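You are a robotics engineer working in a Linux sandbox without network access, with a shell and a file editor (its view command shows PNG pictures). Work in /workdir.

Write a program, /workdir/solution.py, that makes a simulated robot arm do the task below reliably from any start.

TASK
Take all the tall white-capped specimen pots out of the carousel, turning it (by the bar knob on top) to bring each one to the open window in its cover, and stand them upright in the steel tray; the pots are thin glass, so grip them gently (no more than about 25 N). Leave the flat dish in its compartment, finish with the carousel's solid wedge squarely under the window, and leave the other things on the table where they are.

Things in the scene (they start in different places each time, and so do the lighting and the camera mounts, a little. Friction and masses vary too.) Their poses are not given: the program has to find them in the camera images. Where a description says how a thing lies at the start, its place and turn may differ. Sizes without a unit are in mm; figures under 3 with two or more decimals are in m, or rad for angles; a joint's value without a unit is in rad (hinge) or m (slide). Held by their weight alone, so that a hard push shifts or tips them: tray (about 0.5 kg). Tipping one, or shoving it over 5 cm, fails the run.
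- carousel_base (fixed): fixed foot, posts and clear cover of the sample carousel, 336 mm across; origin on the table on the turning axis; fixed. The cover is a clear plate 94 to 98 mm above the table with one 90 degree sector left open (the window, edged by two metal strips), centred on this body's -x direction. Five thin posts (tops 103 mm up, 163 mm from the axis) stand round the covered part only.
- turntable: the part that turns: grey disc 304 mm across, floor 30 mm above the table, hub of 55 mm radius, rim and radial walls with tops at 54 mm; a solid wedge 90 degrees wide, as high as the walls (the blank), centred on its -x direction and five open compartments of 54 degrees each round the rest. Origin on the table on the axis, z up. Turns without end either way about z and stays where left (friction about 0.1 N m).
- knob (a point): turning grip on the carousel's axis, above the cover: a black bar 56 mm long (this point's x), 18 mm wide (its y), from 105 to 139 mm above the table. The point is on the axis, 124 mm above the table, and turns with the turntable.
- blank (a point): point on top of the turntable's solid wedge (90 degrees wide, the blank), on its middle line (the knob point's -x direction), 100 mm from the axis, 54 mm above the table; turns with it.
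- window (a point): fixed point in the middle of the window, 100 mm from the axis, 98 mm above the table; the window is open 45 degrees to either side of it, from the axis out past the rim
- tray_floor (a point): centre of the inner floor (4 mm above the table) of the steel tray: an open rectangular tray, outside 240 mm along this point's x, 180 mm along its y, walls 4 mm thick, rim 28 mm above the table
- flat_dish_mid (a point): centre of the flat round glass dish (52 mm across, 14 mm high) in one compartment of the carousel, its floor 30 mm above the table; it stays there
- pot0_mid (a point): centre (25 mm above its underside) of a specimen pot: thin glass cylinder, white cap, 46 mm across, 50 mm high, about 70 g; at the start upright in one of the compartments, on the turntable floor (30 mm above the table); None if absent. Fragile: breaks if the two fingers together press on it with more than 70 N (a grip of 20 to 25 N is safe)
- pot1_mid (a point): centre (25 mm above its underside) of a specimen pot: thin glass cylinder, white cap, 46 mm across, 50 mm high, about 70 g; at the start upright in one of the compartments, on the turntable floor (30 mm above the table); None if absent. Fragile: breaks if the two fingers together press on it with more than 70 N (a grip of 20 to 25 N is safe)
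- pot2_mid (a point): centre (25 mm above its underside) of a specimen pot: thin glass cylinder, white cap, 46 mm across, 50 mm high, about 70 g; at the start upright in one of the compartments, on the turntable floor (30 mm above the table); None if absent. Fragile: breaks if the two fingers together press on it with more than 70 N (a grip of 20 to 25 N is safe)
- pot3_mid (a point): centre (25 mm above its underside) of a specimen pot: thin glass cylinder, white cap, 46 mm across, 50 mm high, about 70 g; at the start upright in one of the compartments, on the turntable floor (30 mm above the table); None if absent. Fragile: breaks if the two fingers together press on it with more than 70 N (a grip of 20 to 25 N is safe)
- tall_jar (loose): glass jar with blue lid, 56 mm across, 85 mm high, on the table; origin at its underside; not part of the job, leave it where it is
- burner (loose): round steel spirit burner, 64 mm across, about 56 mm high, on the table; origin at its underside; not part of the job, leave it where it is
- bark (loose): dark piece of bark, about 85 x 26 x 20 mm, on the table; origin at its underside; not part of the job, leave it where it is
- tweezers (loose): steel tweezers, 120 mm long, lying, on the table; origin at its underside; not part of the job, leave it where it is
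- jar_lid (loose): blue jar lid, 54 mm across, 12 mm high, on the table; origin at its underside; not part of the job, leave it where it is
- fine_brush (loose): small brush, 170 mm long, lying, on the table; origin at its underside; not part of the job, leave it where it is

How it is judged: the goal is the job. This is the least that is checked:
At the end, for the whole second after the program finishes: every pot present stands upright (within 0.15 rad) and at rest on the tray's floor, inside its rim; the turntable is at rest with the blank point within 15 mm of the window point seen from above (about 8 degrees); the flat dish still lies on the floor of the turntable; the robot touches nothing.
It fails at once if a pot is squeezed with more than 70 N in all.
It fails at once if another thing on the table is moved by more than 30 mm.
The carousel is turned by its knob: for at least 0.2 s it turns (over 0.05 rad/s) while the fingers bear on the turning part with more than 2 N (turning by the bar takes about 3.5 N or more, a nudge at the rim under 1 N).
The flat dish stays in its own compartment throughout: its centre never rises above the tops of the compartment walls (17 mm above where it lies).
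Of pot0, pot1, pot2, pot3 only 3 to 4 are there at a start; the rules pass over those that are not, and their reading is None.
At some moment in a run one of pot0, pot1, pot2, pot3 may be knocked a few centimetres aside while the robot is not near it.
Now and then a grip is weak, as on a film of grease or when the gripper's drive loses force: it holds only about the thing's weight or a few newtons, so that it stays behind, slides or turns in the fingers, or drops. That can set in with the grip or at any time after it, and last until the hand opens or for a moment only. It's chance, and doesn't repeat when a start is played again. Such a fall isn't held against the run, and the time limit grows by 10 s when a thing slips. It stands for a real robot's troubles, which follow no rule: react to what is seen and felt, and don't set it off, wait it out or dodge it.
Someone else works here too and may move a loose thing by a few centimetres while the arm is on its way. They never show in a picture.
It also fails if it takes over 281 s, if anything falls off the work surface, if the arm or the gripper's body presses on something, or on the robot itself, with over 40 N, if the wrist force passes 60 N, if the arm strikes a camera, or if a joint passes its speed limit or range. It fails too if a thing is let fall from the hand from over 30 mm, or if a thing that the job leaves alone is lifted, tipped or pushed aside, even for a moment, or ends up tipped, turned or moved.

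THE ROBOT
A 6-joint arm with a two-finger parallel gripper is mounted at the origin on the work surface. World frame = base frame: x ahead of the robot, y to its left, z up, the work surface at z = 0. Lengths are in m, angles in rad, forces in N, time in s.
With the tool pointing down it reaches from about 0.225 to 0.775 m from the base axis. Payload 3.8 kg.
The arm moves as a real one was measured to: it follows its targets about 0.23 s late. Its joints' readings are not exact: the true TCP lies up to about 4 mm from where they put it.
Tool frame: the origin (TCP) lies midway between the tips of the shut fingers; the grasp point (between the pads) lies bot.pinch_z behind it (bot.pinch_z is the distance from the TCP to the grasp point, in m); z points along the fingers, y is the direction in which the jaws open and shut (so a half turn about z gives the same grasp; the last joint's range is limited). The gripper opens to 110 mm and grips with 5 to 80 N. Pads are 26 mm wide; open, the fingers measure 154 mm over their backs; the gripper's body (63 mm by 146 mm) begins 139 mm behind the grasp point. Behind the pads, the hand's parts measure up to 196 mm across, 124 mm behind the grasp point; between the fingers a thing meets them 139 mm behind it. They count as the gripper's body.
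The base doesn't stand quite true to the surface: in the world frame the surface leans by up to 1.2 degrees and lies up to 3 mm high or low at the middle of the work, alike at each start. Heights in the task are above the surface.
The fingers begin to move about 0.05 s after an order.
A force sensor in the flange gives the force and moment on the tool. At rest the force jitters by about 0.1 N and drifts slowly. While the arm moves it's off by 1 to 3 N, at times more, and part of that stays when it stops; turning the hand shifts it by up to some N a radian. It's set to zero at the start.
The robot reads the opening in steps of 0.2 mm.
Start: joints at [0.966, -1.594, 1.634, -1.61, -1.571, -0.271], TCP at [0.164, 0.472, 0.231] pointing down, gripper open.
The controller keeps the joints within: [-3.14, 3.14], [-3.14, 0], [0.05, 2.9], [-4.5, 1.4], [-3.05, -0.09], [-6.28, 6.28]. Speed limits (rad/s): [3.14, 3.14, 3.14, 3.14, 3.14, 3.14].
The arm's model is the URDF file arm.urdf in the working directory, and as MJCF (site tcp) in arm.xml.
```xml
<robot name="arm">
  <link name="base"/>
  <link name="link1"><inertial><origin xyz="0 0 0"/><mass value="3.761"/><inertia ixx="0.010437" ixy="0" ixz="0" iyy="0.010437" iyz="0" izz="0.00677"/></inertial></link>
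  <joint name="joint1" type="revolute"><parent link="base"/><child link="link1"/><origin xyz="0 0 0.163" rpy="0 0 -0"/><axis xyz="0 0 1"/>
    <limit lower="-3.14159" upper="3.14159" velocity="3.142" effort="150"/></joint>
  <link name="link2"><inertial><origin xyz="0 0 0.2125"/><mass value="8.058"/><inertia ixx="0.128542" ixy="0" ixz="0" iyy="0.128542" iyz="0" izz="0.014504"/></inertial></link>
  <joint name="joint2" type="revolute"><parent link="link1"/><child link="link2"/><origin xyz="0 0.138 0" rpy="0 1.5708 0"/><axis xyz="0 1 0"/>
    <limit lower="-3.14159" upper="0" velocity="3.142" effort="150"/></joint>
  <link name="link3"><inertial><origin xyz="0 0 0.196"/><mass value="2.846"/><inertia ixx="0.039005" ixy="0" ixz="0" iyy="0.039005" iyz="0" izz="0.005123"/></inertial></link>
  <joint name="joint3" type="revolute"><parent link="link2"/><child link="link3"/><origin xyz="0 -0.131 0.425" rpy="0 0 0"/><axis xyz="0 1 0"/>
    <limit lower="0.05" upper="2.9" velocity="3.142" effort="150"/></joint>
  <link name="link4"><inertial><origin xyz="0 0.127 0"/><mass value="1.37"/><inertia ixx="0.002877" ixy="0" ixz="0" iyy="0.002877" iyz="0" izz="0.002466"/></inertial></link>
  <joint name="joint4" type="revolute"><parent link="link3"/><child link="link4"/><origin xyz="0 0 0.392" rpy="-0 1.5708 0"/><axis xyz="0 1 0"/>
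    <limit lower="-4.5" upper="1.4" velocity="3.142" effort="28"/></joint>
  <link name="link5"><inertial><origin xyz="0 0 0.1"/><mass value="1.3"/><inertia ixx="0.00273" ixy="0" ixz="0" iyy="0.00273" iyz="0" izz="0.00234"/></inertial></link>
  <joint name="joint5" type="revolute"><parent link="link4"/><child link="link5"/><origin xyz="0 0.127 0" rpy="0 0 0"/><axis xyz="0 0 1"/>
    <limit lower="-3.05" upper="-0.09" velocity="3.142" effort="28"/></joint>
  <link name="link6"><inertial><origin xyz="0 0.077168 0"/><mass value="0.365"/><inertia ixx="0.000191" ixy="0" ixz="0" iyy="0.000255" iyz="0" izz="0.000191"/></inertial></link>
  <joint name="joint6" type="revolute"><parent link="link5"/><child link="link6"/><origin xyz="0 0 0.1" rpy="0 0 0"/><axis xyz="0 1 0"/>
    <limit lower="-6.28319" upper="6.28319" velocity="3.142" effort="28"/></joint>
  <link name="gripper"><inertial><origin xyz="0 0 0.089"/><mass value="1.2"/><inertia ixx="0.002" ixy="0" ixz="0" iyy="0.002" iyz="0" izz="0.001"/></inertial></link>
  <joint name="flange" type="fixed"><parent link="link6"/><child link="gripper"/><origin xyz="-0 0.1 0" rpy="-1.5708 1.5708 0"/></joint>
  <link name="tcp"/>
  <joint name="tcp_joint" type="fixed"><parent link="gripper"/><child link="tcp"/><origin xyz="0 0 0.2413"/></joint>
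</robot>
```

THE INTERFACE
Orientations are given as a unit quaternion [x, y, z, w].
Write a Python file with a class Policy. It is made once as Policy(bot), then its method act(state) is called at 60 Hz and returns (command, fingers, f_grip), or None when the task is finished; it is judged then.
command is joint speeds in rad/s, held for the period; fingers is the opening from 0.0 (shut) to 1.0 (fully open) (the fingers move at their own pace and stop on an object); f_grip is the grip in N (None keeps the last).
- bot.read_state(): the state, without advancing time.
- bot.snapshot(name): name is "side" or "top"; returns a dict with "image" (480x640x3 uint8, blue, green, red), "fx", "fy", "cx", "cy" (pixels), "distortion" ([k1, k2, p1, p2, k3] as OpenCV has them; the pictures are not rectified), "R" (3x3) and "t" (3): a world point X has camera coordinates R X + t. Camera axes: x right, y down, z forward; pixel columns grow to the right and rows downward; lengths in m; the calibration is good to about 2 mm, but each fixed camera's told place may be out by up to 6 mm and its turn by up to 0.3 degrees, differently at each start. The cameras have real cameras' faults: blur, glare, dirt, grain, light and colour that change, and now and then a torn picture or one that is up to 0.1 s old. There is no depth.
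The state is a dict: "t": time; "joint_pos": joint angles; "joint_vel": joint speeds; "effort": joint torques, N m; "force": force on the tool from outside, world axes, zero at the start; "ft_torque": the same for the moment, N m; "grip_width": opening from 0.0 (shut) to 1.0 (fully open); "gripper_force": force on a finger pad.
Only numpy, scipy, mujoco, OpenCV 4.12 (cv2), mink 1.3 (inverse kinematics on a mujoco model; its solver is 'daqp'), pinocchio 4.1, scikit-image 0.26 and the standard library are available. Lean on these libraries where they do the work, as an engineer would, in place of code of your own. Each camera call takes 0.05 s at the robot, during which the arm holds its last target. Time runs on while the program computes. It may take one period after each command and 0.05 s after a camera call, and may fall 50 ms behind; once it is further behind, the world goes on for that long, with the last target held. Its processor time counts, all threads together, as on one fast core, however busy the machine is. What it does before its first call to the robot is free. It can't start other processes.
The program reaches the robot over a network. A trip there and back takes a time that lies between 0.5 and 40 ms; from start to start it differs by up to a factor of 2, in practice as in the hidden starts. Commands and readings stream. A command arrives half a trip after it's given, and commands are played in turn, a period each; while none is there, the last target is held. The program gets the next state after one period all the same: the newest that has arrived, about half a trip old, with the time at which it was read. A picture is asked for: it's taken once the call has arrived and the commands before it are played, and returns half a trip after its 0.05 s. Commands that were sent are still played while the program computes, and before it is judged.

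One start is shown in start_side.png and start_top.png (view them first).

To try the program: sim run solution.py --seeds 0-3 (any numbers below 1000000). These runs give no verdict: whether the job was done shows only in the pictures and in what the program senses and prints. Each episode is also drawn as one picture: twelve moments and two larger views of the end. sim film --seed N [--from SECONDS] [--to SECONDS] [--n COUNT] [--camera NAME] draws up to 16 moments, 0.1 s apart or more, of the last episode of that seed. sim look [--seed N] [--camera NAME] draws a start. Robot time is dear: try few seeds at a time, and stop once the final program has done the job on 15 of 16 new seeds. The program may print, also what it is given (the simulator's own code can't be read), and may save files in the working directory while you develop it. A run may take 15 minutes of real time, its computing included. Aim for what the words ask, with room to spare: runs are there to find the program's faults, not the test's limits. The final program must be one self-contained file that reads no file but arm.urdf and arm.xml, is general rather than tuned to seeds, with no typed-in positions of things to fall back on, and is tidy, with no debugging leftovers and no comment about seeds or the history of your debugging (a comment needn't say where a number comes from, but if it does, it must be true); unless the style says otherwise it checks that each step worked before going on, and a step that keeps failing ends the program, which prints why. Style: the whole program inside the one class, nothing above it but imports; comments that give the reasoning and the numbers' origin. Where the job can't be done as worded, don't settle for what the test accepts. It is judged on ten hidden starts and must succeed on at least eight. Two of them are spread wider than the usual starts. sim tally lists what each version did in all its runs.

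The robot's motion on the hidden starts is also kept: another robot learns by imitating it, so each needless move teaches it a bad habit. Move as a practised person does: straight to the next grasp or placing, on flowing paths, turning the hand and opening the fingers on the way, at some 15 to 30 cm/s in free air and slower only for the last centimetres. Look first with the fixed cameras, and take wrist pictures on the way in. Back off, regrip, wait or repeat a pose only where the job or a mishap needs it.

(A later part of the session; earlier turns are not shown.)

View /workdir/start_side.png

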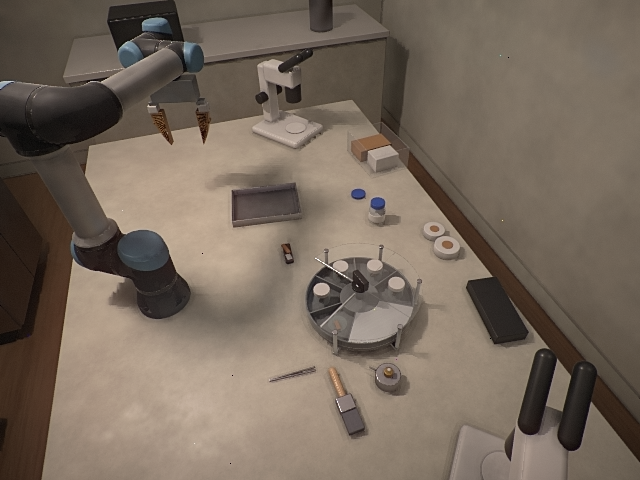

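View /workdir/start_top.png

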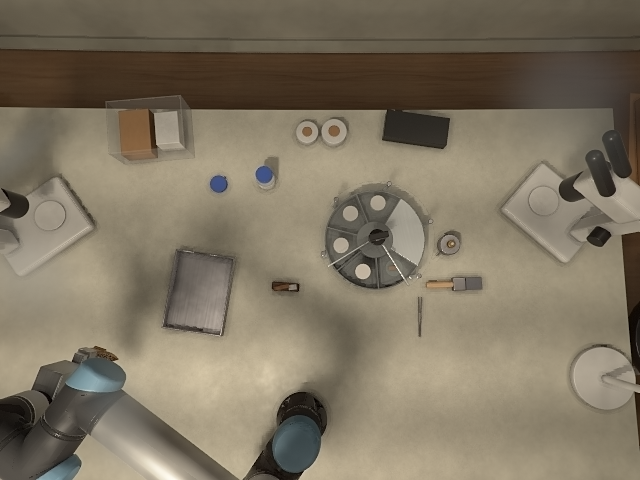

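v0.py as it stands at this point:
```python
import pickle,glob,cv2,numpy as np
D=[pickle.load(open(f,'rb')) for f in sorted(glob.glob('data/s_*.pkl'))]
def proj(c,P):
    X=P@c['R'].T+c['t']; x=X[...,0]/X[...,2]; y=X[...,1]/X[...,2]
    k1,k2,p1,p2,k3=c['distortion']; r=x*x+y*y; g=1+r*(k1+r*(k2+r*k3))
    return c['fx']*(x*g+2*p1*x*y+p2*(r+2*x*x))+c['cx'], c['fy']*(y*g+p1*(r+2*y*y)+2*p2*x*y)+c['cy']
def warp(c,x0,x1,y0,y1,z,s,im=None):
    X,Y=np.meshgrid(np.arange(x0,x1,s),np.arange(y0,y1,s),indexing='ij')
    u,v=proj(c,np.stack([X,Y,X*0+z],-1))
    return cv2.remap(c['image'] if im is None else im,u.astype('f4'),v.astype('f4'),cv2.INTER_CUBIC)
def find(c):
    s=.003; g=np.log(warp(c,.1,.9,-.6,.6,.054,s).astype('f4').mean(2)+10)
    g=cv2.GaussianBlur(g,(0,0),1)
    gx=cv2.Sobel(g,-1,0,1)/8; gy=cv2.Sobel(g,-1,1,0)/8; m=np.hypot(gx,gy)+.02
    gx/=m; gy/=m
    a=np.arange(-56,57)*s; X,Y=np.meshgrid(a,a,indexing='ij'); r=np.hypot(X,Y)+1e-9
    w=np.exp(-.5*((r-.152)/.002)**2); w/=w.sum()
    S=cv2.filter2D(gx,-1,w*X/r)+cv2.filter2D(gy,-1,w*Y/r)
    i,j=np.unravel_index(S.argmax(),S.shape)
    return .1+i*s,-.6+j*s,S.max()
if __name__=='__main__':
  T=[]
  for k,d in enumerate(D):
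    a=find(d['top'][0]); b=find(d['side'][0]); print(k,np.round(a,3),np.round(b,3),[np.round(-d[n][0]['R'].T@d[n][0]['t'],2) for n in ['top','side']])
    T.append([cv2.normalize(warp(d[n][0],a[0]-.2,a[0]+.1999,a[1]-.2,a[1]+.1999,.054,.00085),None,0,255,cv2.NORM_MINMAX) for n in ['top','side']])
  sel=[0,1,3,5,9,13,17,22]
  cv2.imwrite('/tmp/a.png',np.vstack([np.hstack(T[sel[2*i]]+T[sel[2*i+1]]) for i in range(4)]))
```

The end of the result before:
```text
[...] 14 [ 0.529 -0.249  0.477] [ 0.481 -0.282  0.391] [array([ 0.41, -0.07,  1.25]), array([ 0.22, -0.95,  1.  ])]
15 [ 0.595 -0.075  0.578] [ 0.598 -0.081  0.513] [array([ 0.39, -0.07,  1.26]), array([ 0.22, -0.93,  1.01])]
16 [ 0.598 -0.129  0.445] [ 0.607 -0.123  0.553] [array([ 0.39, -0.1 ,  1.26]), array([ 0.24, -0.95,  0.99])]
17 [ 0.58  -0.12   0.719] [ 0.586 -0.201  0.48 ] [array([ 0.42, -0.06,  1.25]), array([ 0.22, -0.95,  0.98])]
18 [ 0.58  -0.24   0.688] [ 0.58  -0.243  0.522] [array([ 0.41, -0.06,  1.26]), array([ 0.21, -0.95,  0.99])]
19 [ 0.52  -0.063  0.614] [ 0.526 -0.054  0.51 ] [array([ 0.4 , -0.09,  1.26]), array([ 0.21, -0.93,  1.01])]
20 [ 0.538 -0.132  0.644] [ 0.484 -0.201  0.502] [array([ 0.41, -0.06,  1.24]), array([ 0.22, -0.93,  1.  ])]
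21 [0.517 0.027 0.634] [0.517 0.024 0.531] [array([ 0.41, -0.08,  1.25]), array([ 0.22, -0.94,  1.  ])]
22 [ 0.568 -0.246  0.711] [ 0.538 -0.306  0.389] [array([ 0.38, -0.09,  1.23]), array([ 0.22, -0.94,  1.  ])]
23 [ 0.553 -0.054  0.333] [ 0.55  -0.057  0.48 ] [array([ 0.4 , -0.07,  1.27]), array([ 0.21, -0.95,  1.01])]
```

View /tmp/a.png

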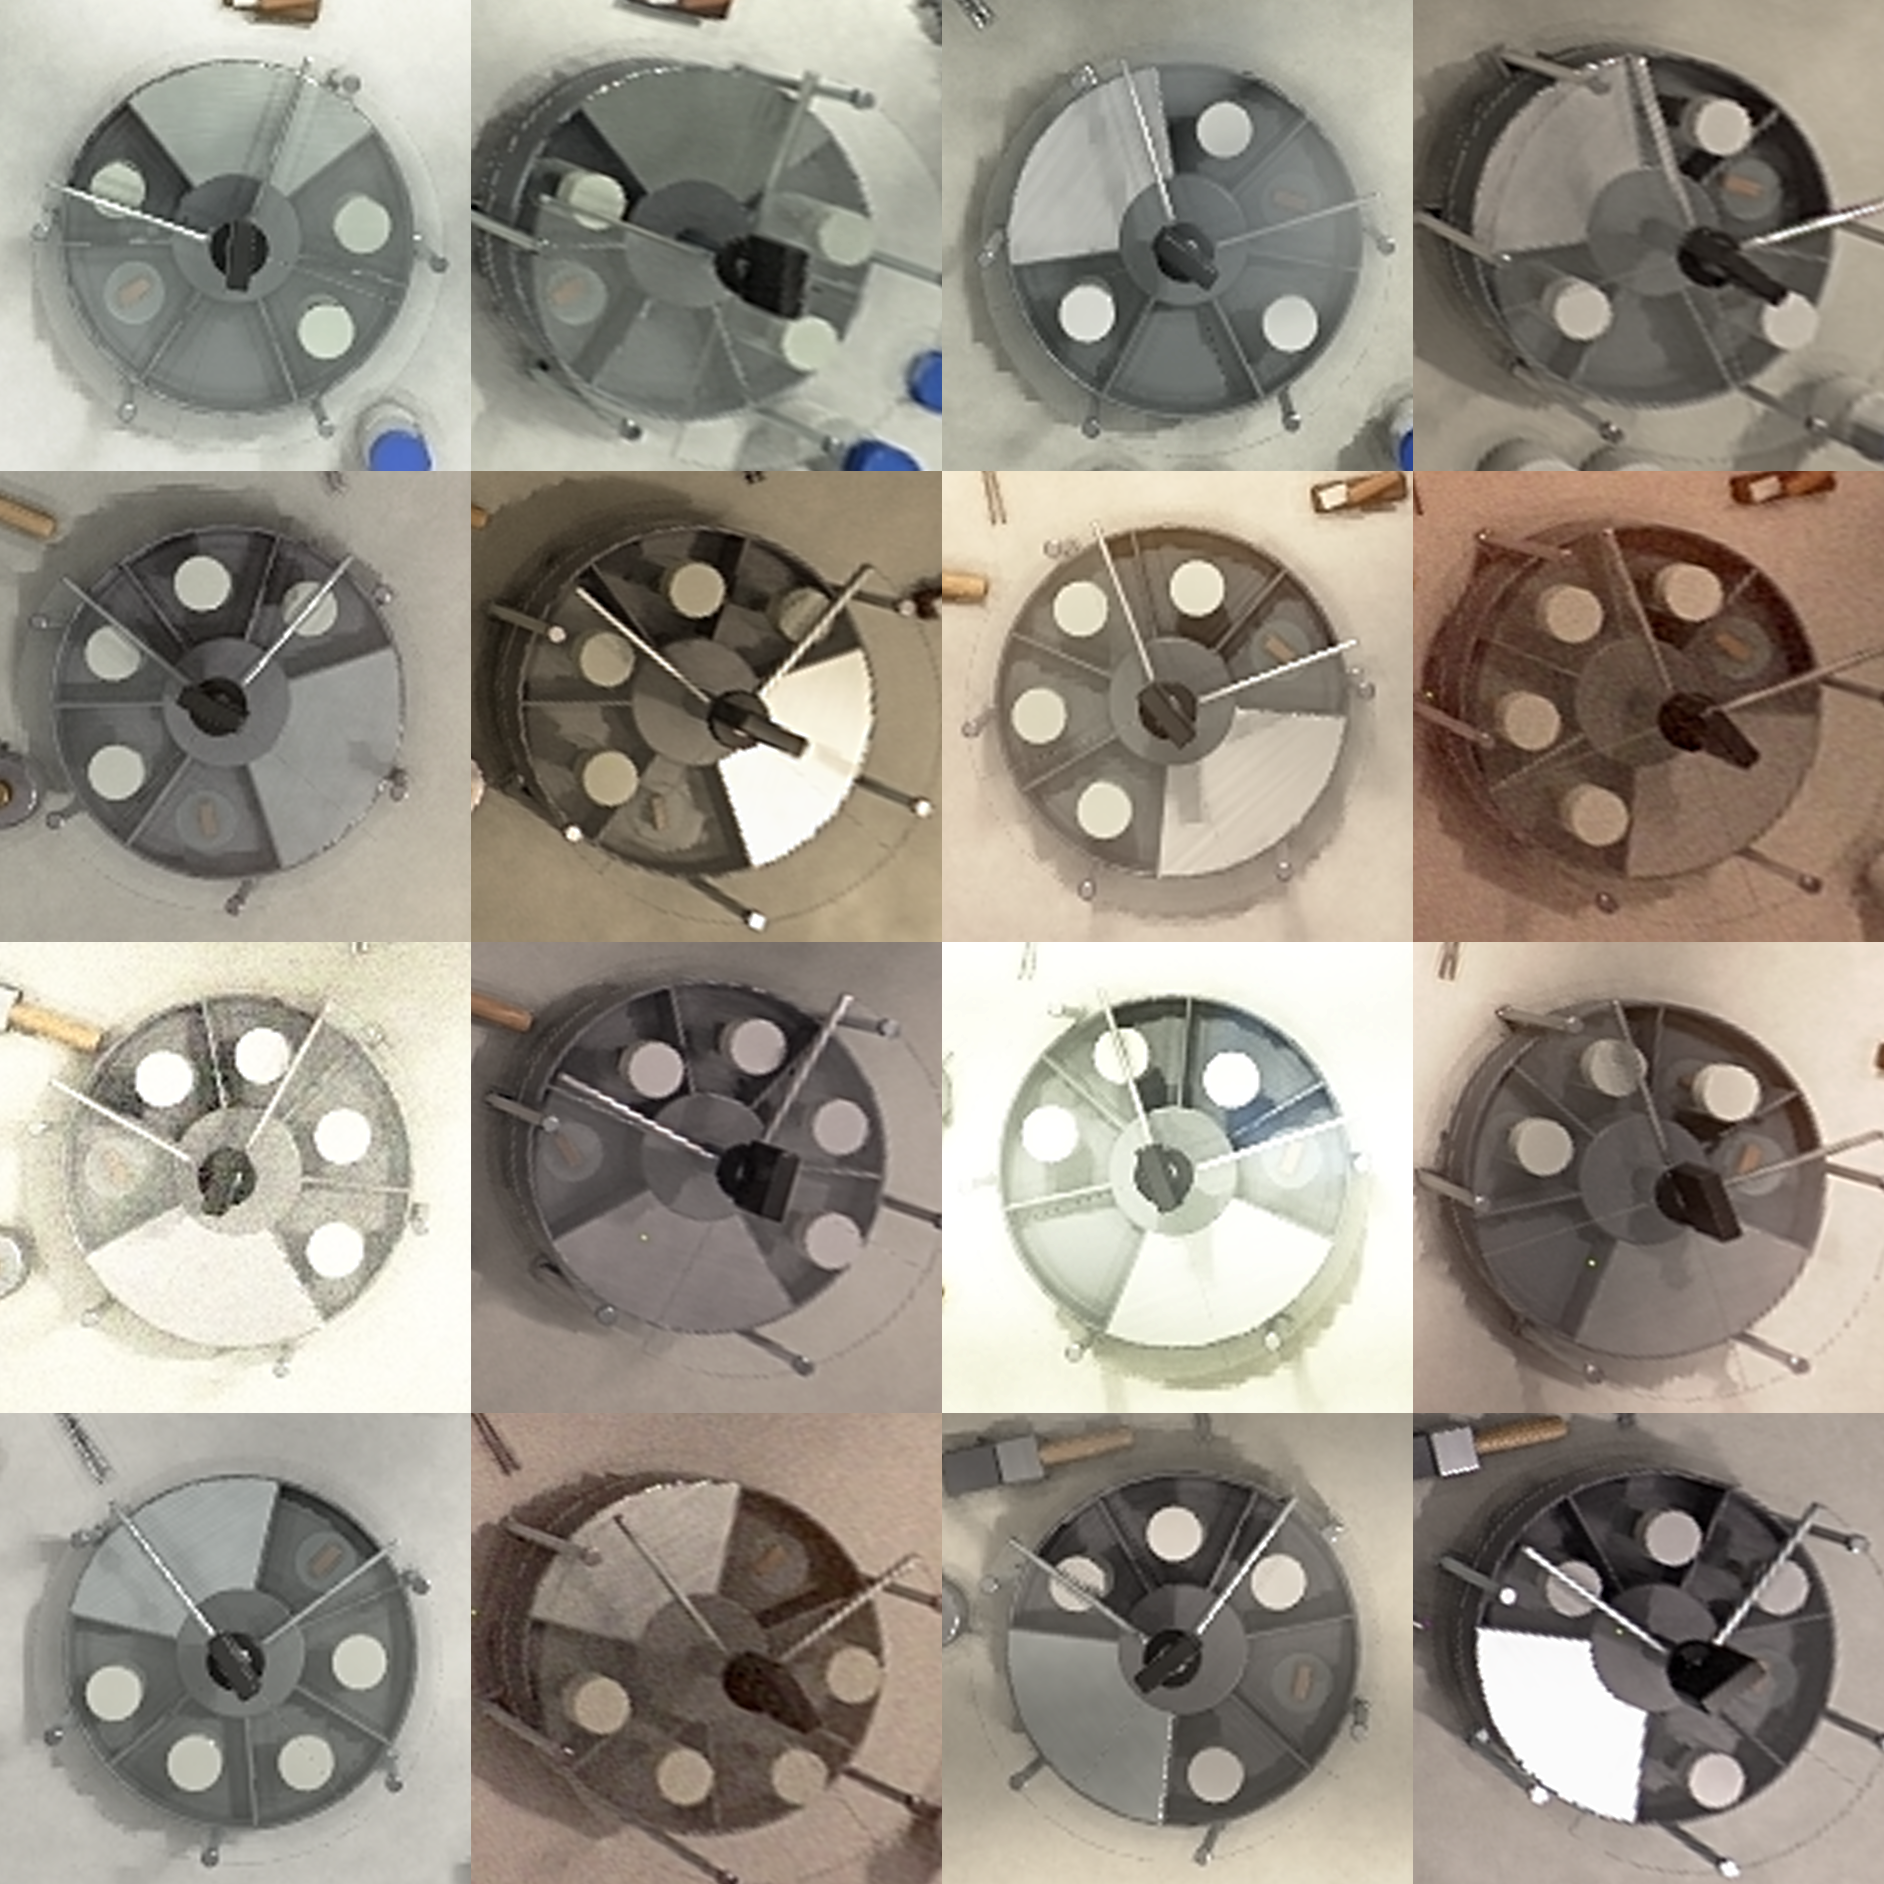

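```bash
cd /workdir; cat > touch.py <<'E'
import numpy as np, pickle, time, mujoco, mink
from scipy.spatial.transform import Rotation as Ro
class Policy:
    def __init__(s, bot):
        s.bot=bot; s.m=mujoco.MjModel.from_xml_path('arm.xml'); s.c=mink.Configuration(s.m); s.d=mujoco.MjData(s.m)
        s.task=mink.FrameTask('tcp','site',1,1); s.g=s.run(); s.log=[]; s.f=1.; s.pics=[]
    def fk(s,q):
        s.d.qpos[:]=q; mujoco.mj_kinematics(s.m,s.d); return s.d.site_xpos[0].copy(), s.d.site_xmat[0].reshape(3,3).copy()
    def act(s, st):
        s.st=st
        try: v=next(s.g)
        except StopIteration:
            pickle.dump((s.log,s.pics),open(f'data/t_{time.time_ns()}.pkl','wb')); return None
        s.log.append(np.r_[st['t'],s.p,s.fk(st['joint_pos'])[0],st['force'],st['ft_torque'],st['grip_width'],st['gripper_force'],s.f,s.c.q,st['joint_pos']])
        return v,s.f,20
    def step(s,p):
        s.p=p; q=s.c.q.copy()
        s.task.set_target(mink.SE3.from_rotation_and_translation(mink.SO3.from_matrix(s.R),p))
        for _ in range(2): s.c.integrate_inplace(mink.solve_ik(s.c,[s.task],1.,'daqp',1e-9),1.)
        return (s.c.q-q)*60
    def go(s,p,v=.3):
        p0=s.p; p=np.array(p); n=int(max(.5,1.6*np.linalg.norm(p-p0)/v)*60)
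        for u in np.arange(1,n+1)/n: yield s.step(p0+(p-p0)*u**3*(10-15*u+6*u*u))
    def wait(s,T):
        for _ in range(int(T*60)): yield s.step(s.p)
    def run(s):
        s.c.update(s.st['joint_pos']); s.p,s.R=s.fk(s.c.q); print(s.p,s.R)
        s.f=0.
        for x,y in [(.33,.42),(.68,.42),(.3,.1),(.28,-.35),(.66,-.25)]:
            yield from s.go([x,y,.17]); yield from s.go([x,y,.018]); yield from s.wait(.5)
            s.pics.append((s.fk(s.st['joint_pos']),[s.bot.snapshot(n) for n in ['top','side']]))
            f0=s.st['force'][2]
            while s.st['force'][2]-f0<2.5 and s.p[2]>-.02: yield s.step(s.p-[0,0,.012/60])
            print(s.fk(s.st['joint_pos'])[0].round(4),s.p,f0)
            yield from s.wait(.3)
            yield from s.go([x,y,.17])
        s.f=1.
        yield from s.wait(1.5)
E
sim run touch.py --seeds 0; sim run touch.py --seeds 4; ls pics
```

```text
seed 0: stopped at 7.31 s: the force at the wrist passed 60 N (7.31 s)
  peaks (forces smoothed over 0.04 s; joint_speed as a share of its limit): {'wrist_N': 62.67, 'joint_speed': 0.32}
  printed:
    [0.16380565 0.47239069 0.23109213] [[-3.27628082e-01 -9.44806774e-01 -1.61914116e-05]
     [-9.44806773e-01  3.27628083e-01 -2.36456260e-05]
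     [ 2.76453087e-05  7.55078429e-06 -1.00000000e+00]]
    [0.3301 0.42   0.0107] [0.33   0.42   0.0076] 0.24566426674866032
seed 0 drawn, picture: /workdir/pics/film_25_0.png
1 run
seed 4: stopped at 26.43 s: the force at the wrist passed 60 N (26.43 s)
  peaks (forces smoothed over 0.04 s; joint_speed as a share of its limit): {'wrist_N': 81.26, 'joint_speed': 0.33}
  printed:
    [0.16379951 0.47239918 0.23109225] [[-3.27639420e-01 -9.44802842e-01 -2.60604667e-05]
     [-9.44802842e-01  3.27639421e-01 -1.68196414e-05]
     [ 2.44296812e-05  1.91112254e-05 -1.00000000e+00]]
    [0.33   0.42   0.0108] [0.33   0.42   0.0076] 0.19849430545855326
    [0.68   0.42   0.0122] [0.68  0.42  0.009] 0.20604553059781341
    [0.3001 0.1    0.0042] [0.3   0.1   0.001] 0.5652185029199981
    [ 0.28   -0.3501 -0.004 ] [ 0.28   -0.35   -0.0072] 0.5626221886403232
seed 4 drawn, picture: /workdir/pics/film_26_4.png
1 run
film_25_0.png
film_26_4.png
look_1.png
```

View /workdir/pics/film_26_4.png

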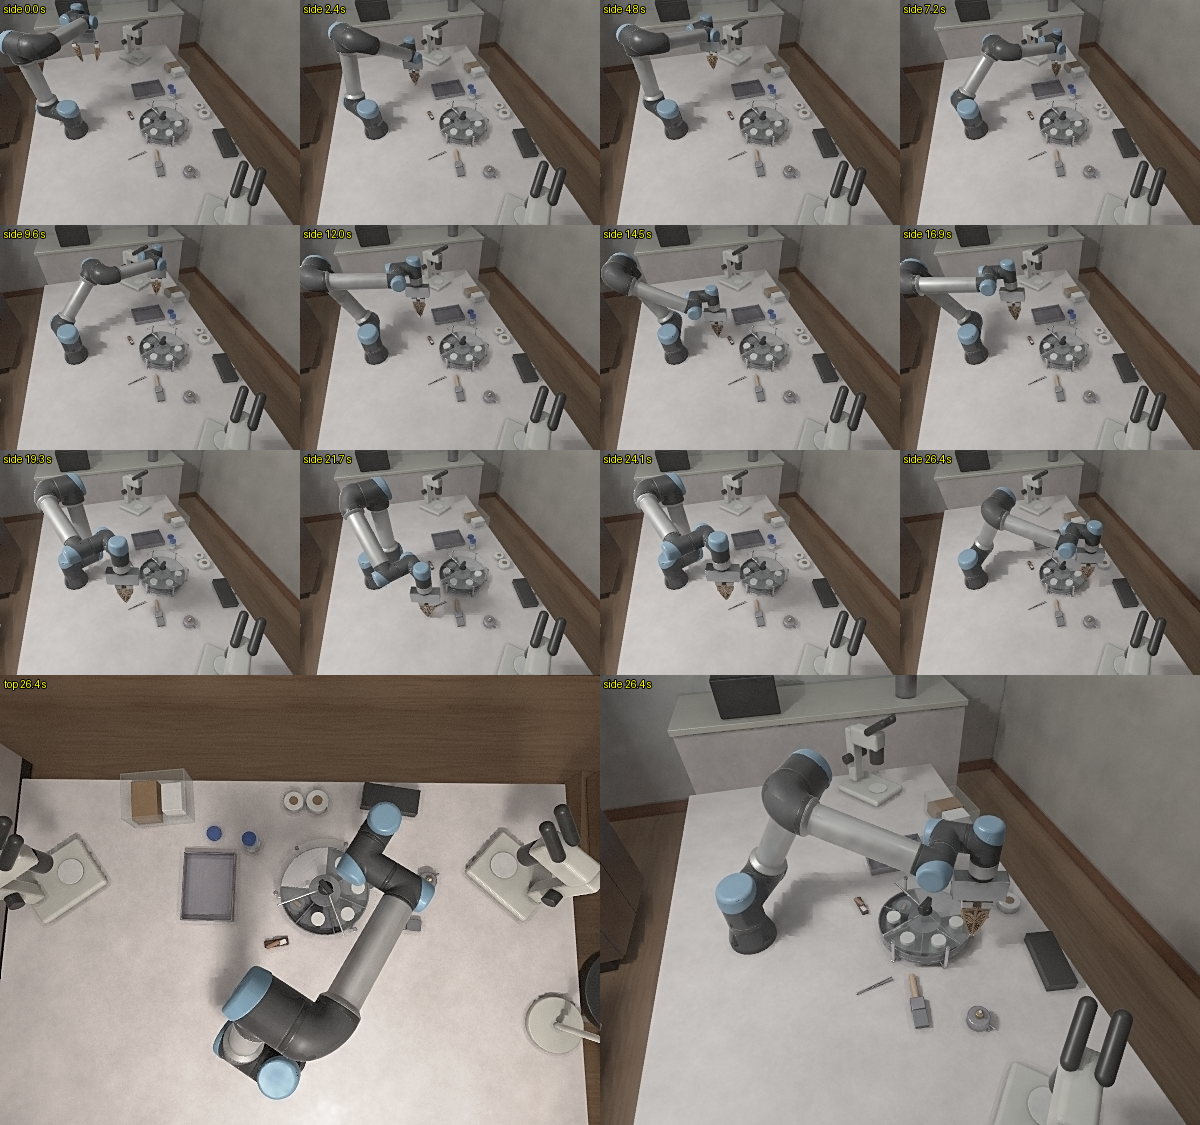

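```bash
cd /workdir; sim film --seed 4 --from 25.8 --to 26.43 --n 4 --camera side
```

```text
picture: /workdir/pics/part_0_4.png
```

View /workdir/pics/part_0_4.png

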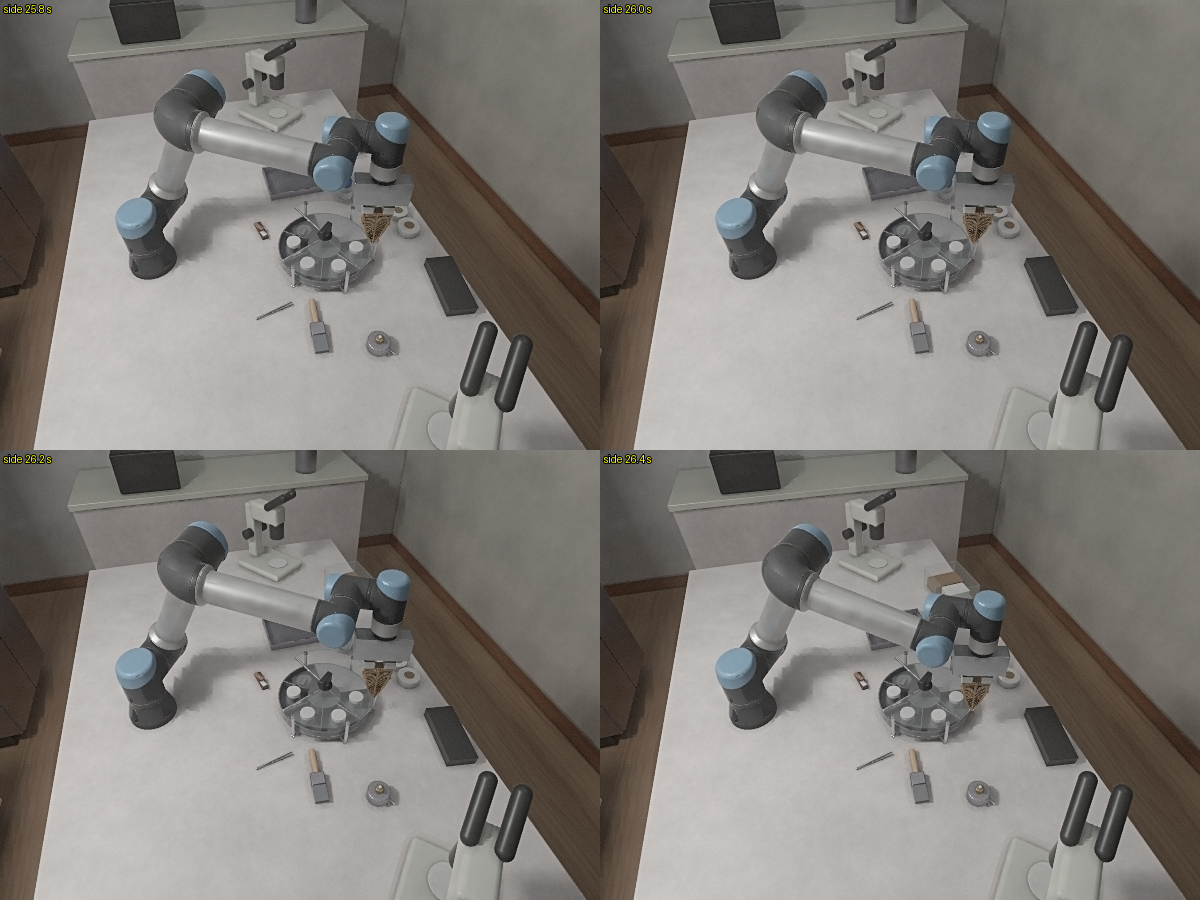

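```bash
cd /workdir; cat > vis.py <<'E'
import numpy as np, cv2
from scipy.spatial.transform import Rotation
class V:
    SURFACE=(0.0040,0.0190,0.0013)
    def __init__(self):
        sx,sy,z0=self.SURFACE
        self.lean=Rotation.from_rotvec([sy,-sx,0]).as_matrix(); self.origin=np.array([0,0,z0])
        self.shift={'top':np.zeros(2),'side':np.zeros(2)}
    @staticmethod
    def unit(a): return np.stack([np.cos(a),np.sin(a)],-1)
    def prep(self,name,p):
        p=dict(p); p['name']=name
        p['grey']=cv2.log(cv2.transform(p['image'].astype(np.float32),np.full((1,3),1/3))+10)
        p['t']=p['R']@self.origin+p['t']; p['R']=p['R']@self.lean
        return p
    def plan(self,pic,centre,z,half,step,key='grey'):
        n=int(round(half/step))
        corner=np.asarray(centre)+self.shift[pic['name']]-n*step
        H=np.column_stack([pic['R'][:,0]*step,pic['R'][:,1]*step,pic['R']@[*corner,z]+pic['t']])
        K=np.array([[pic['fx'],0,pic['cx']],[0,pic['fy'],pic['cy']],[0,0,1]])
        maps=cv2.initUndistortRectifyMap(K,pic['distortion'],np.linalg.inv(H),np.eye(3),(2*n+1,2*n+1),cv2.CV_32FC1)
        return cv2.remap(pic[key],*maps,cv2.INTER_CUBIC,borderMode=cv2.BORDER_REPLICATE)
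    def sampler(self,pic,centre,z,half,step=.0015):
        im=self.plan(pic,centre,z,half,step); n=len(im)//2
        def at(xy):
            m=(xy/step+n).astype(np.float32)
            return cv2.remap(im,m.reshape(-1,m.shape[-2],2),None,cv2.INTER_LINEAR,borderMode=cv2.BORDER_REPLICATE).reshape(m.shape[:-1])
        return at
    @staticmethod
    def grid(half,step):
        a=np.arange(-round(half/step),round(half/step)+1)*step
        return np.stack(np.meshgrid(a,a),-1)
    def disc_map(self,im,radius,step,soft):
        im=cv2.GaussianBlur(im,(0,0),max(.0015/step,.7))
        gx,gy=(cv2.Sobel(im,-1,*d,scale=.001/(8*step)) for d in((1,0),(0,1)))
        size=cv2.magnitude(gx,gy)+soft
        g=self.grid(radius+.006,step); r=np.linalg.norm(g,axis=-1)+1e-9
        w=np.exp(-.5*((r-radius)/.0018)**2); w/=w.sum()*r
        return -cv2.filter2D(gx/size,-1,w*g[...,0])-cv2.filter2D(gy/size,-1,w*g[...,1])
    def find_axis(self,pic):
        mid,half,step=np.array([.5,0]),.6,.004
        rim=-self.disc_map(self.plan(pic,mid,.054,half,step),.152,step,.006)
        boss=-self.disc_map(self.plan(pic,mid,.110,half,step),.024,step,.03)
        s=rim+.5*cv2.dilate(boss,np.ones((3,3)))
        c=mid+self.grid(half,step).reshape(-1,2)[s.argmax()]
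        at=self.sampler(pic,c,.054,.18); u=self.unit(np.linspace(0,2*np.pi,120,endpoint=False))
        g=self.grid(.012,.001).reshape(-1,1,2)
        f=np.tanh((at(g+.154*u)-at(g+.150*u))/.15).mean(1)+.7*np.tanh(abs(at(g+.057*u)-at(g+.053*u))/.1).mean(1)
        w=np.maximum(f-.9*f.max(),0)
        return c+w@g[:,0]/w.sum(),s.max()
    def spokes(self,pic,z,r0,r1):
        at=self.sampler(pic,self.axis,z,.18)
        u=self.unit(np.radians(np.arange(360)))[:,None]; p=u*np.arange(r0,r1,.003)[:,None]; d=.004*u[...,::-1]*[-1,1]
        return at(p-d),at(p),at(p+d)
    def window_score(self,pics):
        s=0
        for pic in pics:
            a,b,c=self.spokes(pic,.099,.035,.166)
            line=np.tanh(np.maximum(b-np.maximum(a,c),0)/.08).mean(1)
            s=s+np.roll(line,45)+np.roll(line,-45)
        return s
    def blank_score(self,pics):
        s=0
        for pic in pics:
            a,b,c=self.spokes(pic,.054,.062,.148)
            line=np.tanh((b-(a+c)/2)/.06).mean(1); rise=np.tanh((c-a)/.15).mean(1)
            level=np.percentile(b,25,axis=1); level=np.tanh((level-np.median(level))/.15)
            s=s+sum(np.roll(line,k) for k in(-153,-99,99,153))+np.roll(rise,45)-np.roll(rise,-45)
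            s=s+np.mean([np.roll(level,k) for k in range(-40,41,4)],0)
        return s
    def tray_score(self,pic,centre,half,step,yaws):
        pass
E
cat > t1.py <<'E'
from v0 import D
from vis import *
import time
T=[]
def second(s,w=10):
    i=s.argmax(); t=np.roll(s,-i); return i,round(t[0],2),round(t[w:-w].max(),2)
for k,d in enumerate(D):
    v=V(); t0=time.time(); P=[v.prep(n,d[n][0]) for n in['top','side']]
    v.axis,sc=v.find_axis(P[0]); t1=time.time()
    M=[v.disc_map(v.plan(p,v.axis,.08,.18,.002),.023,.002,.02) for p in P]
    A,B=[np.maximum(m-.25,0)**2 for m in M]
    cc=cv2.matchTemplate(B,A[14:-14,14:-14],cv2.TM_CCORR); w=np.maximum(cc-.7*cc.max(),0).ravel()
    v.shift['side']=w@v.grid(.028,.002).reshape(-1,2)/w.sum()
    M=[v.disc_map(v.plan(p,v.axis,.08,.18,.002),.023,.002,.02) for p in P]
    b=v.blank_score(P); wi=v.window_score(P); t2=time.time()
    g=v.grid(.18,.002); r=np.linalg.norm(g,axis=-1); an=np.degrees(np.arctan2(g[...,1],g[...,0]))
    out=[];caps=[]
    for c in range(72,289,54):
        m=(r>.07)&(r<.132)&(abs((an-b.argmax()-c+180)%360-180)<19)
        S=np.where(m,M[0]+M[1],-9); i=S.argmax(); out.append('%.2f/%.2f'%(M[0].flat[i],M[1].flat[i])+('(%d,%d)'%(r.flat[i]*1e3,(an.flat[i]-b.argmax()-c+180)%360-180) if S.max()>.6 else ''))
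        if S.max()>.6: caps.append(g.reshape(-1,2)[i])
    print(k,v.axis.round(3),round(sc,2),(v.shift['side']*1e3).round(1),*second(b),[v.blank_score([p]).argmax() for p in P],'|',*second(wi),[v.window_score([p]).argmax() for p in P],'|',*out,'%.0f %.0f'%((t1-t0)*1e3,(t2-t1)*1e3))
    im=cv2.normalize(v.plan(P[0],v.axis,.054,.18,.0012,'image'),None,0,255,cv2.NORM_MINMAX); f=lambda p:tuple((np.array(p)/.0012+150).round().astype(int))
    cv2.circle(im,(150,150),127,(0,0,255)); 
    for a in(-45,45): cv2.line(im,f(.1*v.unit(np.radians(b.argmax()+a))),f(.17*v.unit(np.radians(b.argmax()+a))),(0,255,0)); cv2.circle(im,f(.172*v.unit(np.radians(wi.argmax()+a))),3,(255,0,0),-1)
    for c in caps: cv2.circle(im,f(c),3,(0,0,255),-1)
    T.append(im)
cv2.imwrite('/tmp/a.png',np.vstack([np.hstack(T[i*6:i*6+6]) for i in range(4)]))
E
python3 t1.py | sed 's/np.int64//g'
```

View /tmp/a.png

```text
0 [0.581 0.019] 1.0 [  3.7 -18.9] 174 9.43 6.51 [(174), (173)] | 207 1.52 1.51 [(207), (115)] | 0.64/0.69(107,0) 0.03/0.43 0.09/0.17 0.70/0.57(103,-2) 0.70/0.55(104,-4) 93 60
1 [ 0.631 -0.035] 0.76 [-8.5 -5.3] 234 10.75 4.87 [(234), (234)] | 60 1.51 1.5 [(242), (61)] | 0.79/0.76(96,0) 0.22/0.17 0.74/0.59(110,0) -0.00/0.60 0.73/0.82(102,-2) 70 51
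2 [ 0.584 -0.045] 0.99 [-1.2  2.5] 358 11.92 7.43 [(358), (358)] | 247 2.06 2.02 [(248), (247)] | 0.78/0.65(102,0) 0.78/0.84(103,1) 0.81/0.79(104,-4) 0.05/0.50 0.79/0.78(108,0) 58 42
3 [ 0.49  -0.227] 0.95 [-0.4 -1.7] 65 10.48 9.0 [(65), (65)] | 182 1.59 1.47 [(188), (182)] | 0.65/0.65(104,0) 0.82/0.85(99,0) 0.71/0.72(100,1) 0.77/0.75(107,3) 0.17/0.39 54 59
4 [ 0.579 -0.049] 0.96 [-0.5 -0.2] 5 11.06 6.86 [(5), (6)] | 258 2.0 1.95 [(258), (258)] | 0.75/0.65(101,-1) 0.25/0.31 0.80/0.81(102,0) 0.77/0.76(101,-1) 0.19/0.23 58 51
5 [ 0.549 -0.126] 0.99 [ 0.1 -4.2] 40 10.95 5.65 [(40), (40)] | 65 1.67 1.62 [(65), (157)] | 0.26/0.26 0.80/0.77(100,1) 0.75/0.76(108,2) 0.77/0.76(110,0) 0.77/0.72(102,-1) 65 57
6 [ 0.567 -0.14 ] 1.01 [4.9 2.8] 112 11.36 8.17 [(112), (112)] | 173 2.35 1.76 [(265), (173)] | 0.30/0.25 0.17/0.38 0.75/0.77(97,-2) 0.79/0.80(100,-2) 0.78/0.68(100,0) 69 55
7 [ 0.51  -0.167] 1.0 [-3.2  2.6] 278 10.6 3.47 [(278), (278)] | 166 1.75 1.55 [(278), (166)] | 0.79/0.78(104,3) 0.09/0.28 0.77/0.55(111,1) 0.83/0.83(97,0) 0.75/0.65(102,3) 67 53
8 [ 0.587 -0.15 ] 0.92 [-3.8 -9.5] 151 11.43 6.37 [(151), (151)] | 106 1.98 1.89 [(106), (106)] | 0.81/0.77(106,-1) 0.18/0.23 0.75/0.70(101,0) 0.79/0.71(102,-4) 0.29/0.07 56 60
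9 [ 0.513 -0.24 ] 0.86 [-11.8  -2.3] 344 7.01 3.54 [(344), (343)] | 286 2.02 1.97 [(286), (286)] | 0.67/0.61(107,-1) 0.64/0.77(101,-1) 0.68/0.82(103,0) 0.74/0.81(96,-3) 0.29/0.13 67 64
10 [ 0.577 -0.214] 0.87 [-1.4  6.4] 282 8.46 3.24 [(281), (282)] | 159 1.99 1.93 [(250), (159)] | 0.77/0.78(96,-1) 0.78/0.75(102,1) 0.19/0.25 0.82/0.84(106,0) 0.67/0.70(102,-1) 77 76
11 [ 0.57  -0.204] 0.95 [-9.3 -4. ] 349 11.41 5.43 [(349), (349)] | 257 2.03 2.0 [(167), (257)] | 0.77/0.78(97,3) 0.59/0.68(104,-1) 0.81/0.81(101,1) 0.13/0.31 0.78/0.79(106,-2) 73 60
12 [ 0.553 -0.017] 0.91 [-7.5 -1.8] 25 10.68 5.98 [(25), (25)] | 161 1.58 1.54 [(160), (253)] | 0.65/0.59(95,2) 0.10/0.46 0.72/0.61(104,3) 0.77/0.73(109,0) 0.77/0.68(111,1) 74 61
13 [ 0.465 -0.245] 0.8 [6.5 1.2] 22 10.51 6.55 [(22), (21)] | 152 1.35 1.3 [(166), (243)] | 0.22/0.30 0.69/0.77(93,-1) 0.65/0.65(107,0) 0.51/0.74(105,-4) 0.20/0.15 66 53
14 [ 0.523 -0.247] 0.79 [ -1.3 -10.4] 277 10.04 4.64 [(277), (277)] | 196 1.12 1.0 [(168), (196)] | 0.74/0.75(105,1) 0.74/0.73(104,2) 0.75/0.75(100,0) 0.23/0.35 0.82/0.81(94,0) 66 49
15 [ 0.599 -0.078] 0.87 [-4.1 -7.1] 99 9.89 5.34 [(99), (99)] | 156 1.33 1.25 [(152), (156)] | 0.19/0.23 0.77/0.76(99,3) 0.23/0.34 0.78/0.78(108,1) 0.75/0.68(104,-3) 52 50
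16 [ 0.6   -0.123] 0.74 [ 3.8 -0.2] 297 12.28 7.42 [(297), (297)] | 80 1.78 1.52 [(80), (80)] | 0.73/0.72(102,-3) 0.23/0.14 0.17/0.24 0.80/0.76(103,-1) 0.69/0.70(104,3) 66 53
17 [ 0.583 -0.116] 1.05 [  3.9 -10. ] 212 11.25 5.63 [(212), (212)] | 263 1.81 1.58 [(263), (262)] | 0.78/0.76(106,2) 0.77/0.78(94,0) 0.77/0.60(105,1) 0.77/0.63(102,1) 0.14/0.44 56 47
18 [ 0.577 -0.241] 1.03 [-0.6 -3.5] 354 12.95 5.07 [(354), (354)] | 91 1.89 1.86 [(91), (182)] | 0.78/0.66(103,2) 0.75/0.51(106,-1) 0.83/0.76(109,-2) 0.18/0.30 0.31/0.26 51 45
19 [ 0.526 -0.064] 0.92 [-0.8  4.5] 183 10.81 7.77 [(183), (184)] | 65 1.38 1.05 [(65), (335)] | 0.59/0.74(109,0) 0.60/0.76(103,3) 0.07/0.47 0.71/0.66(101,3) 0.67/0.61(98,0) 61 41
20 [ 0.537 -0.131] 0.93 [-10.  -13.5] 19 9.12 6.78 [(19), (18)] | 248 1.62 1.48 [(66), (157)] | 0.66/0.57(100,2) 0.80/0.81(111,2) 0.16/0.24 -0.09/0.49 0.75/0.62(104,0) 60 48
21 [0.521 0.027] 0.94 [-1.7 -5.8] 169 10.25 3.88 [(168), (169)] | 63 1.16 1.08 [(153), (158)] | 0.76/0.72(100,-2) 0.14/0.18 0.76/0.74(104,-1) 0.16/0.25 0.71/0.61(100,-2) 61 49
22 [ 0.569 -0.242] 1.03 [-1.4  1.1] 308 11.91 5.47 [(308), (308)] | 190 1.74 1.68 [(97), (190)] | 0.80/0.77(104,-2) 0.11/0.34 0.77/0.70(104,-3) 0.84/0.83(100,0) 0.72/0.76(100,-1) 69 52
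23 [ 0.556 -0.059] 0.65 [-9.2 -2.4] 58 11.08 6.48 [(58), (58)] | 161 1.36 1.06 [(156), (161)] | 0.81/0.84(100,0) 0.16/0.31 0.74/0.77(105,2) 0.73/0.77(103,3) 0.25/0.19 86 81
```

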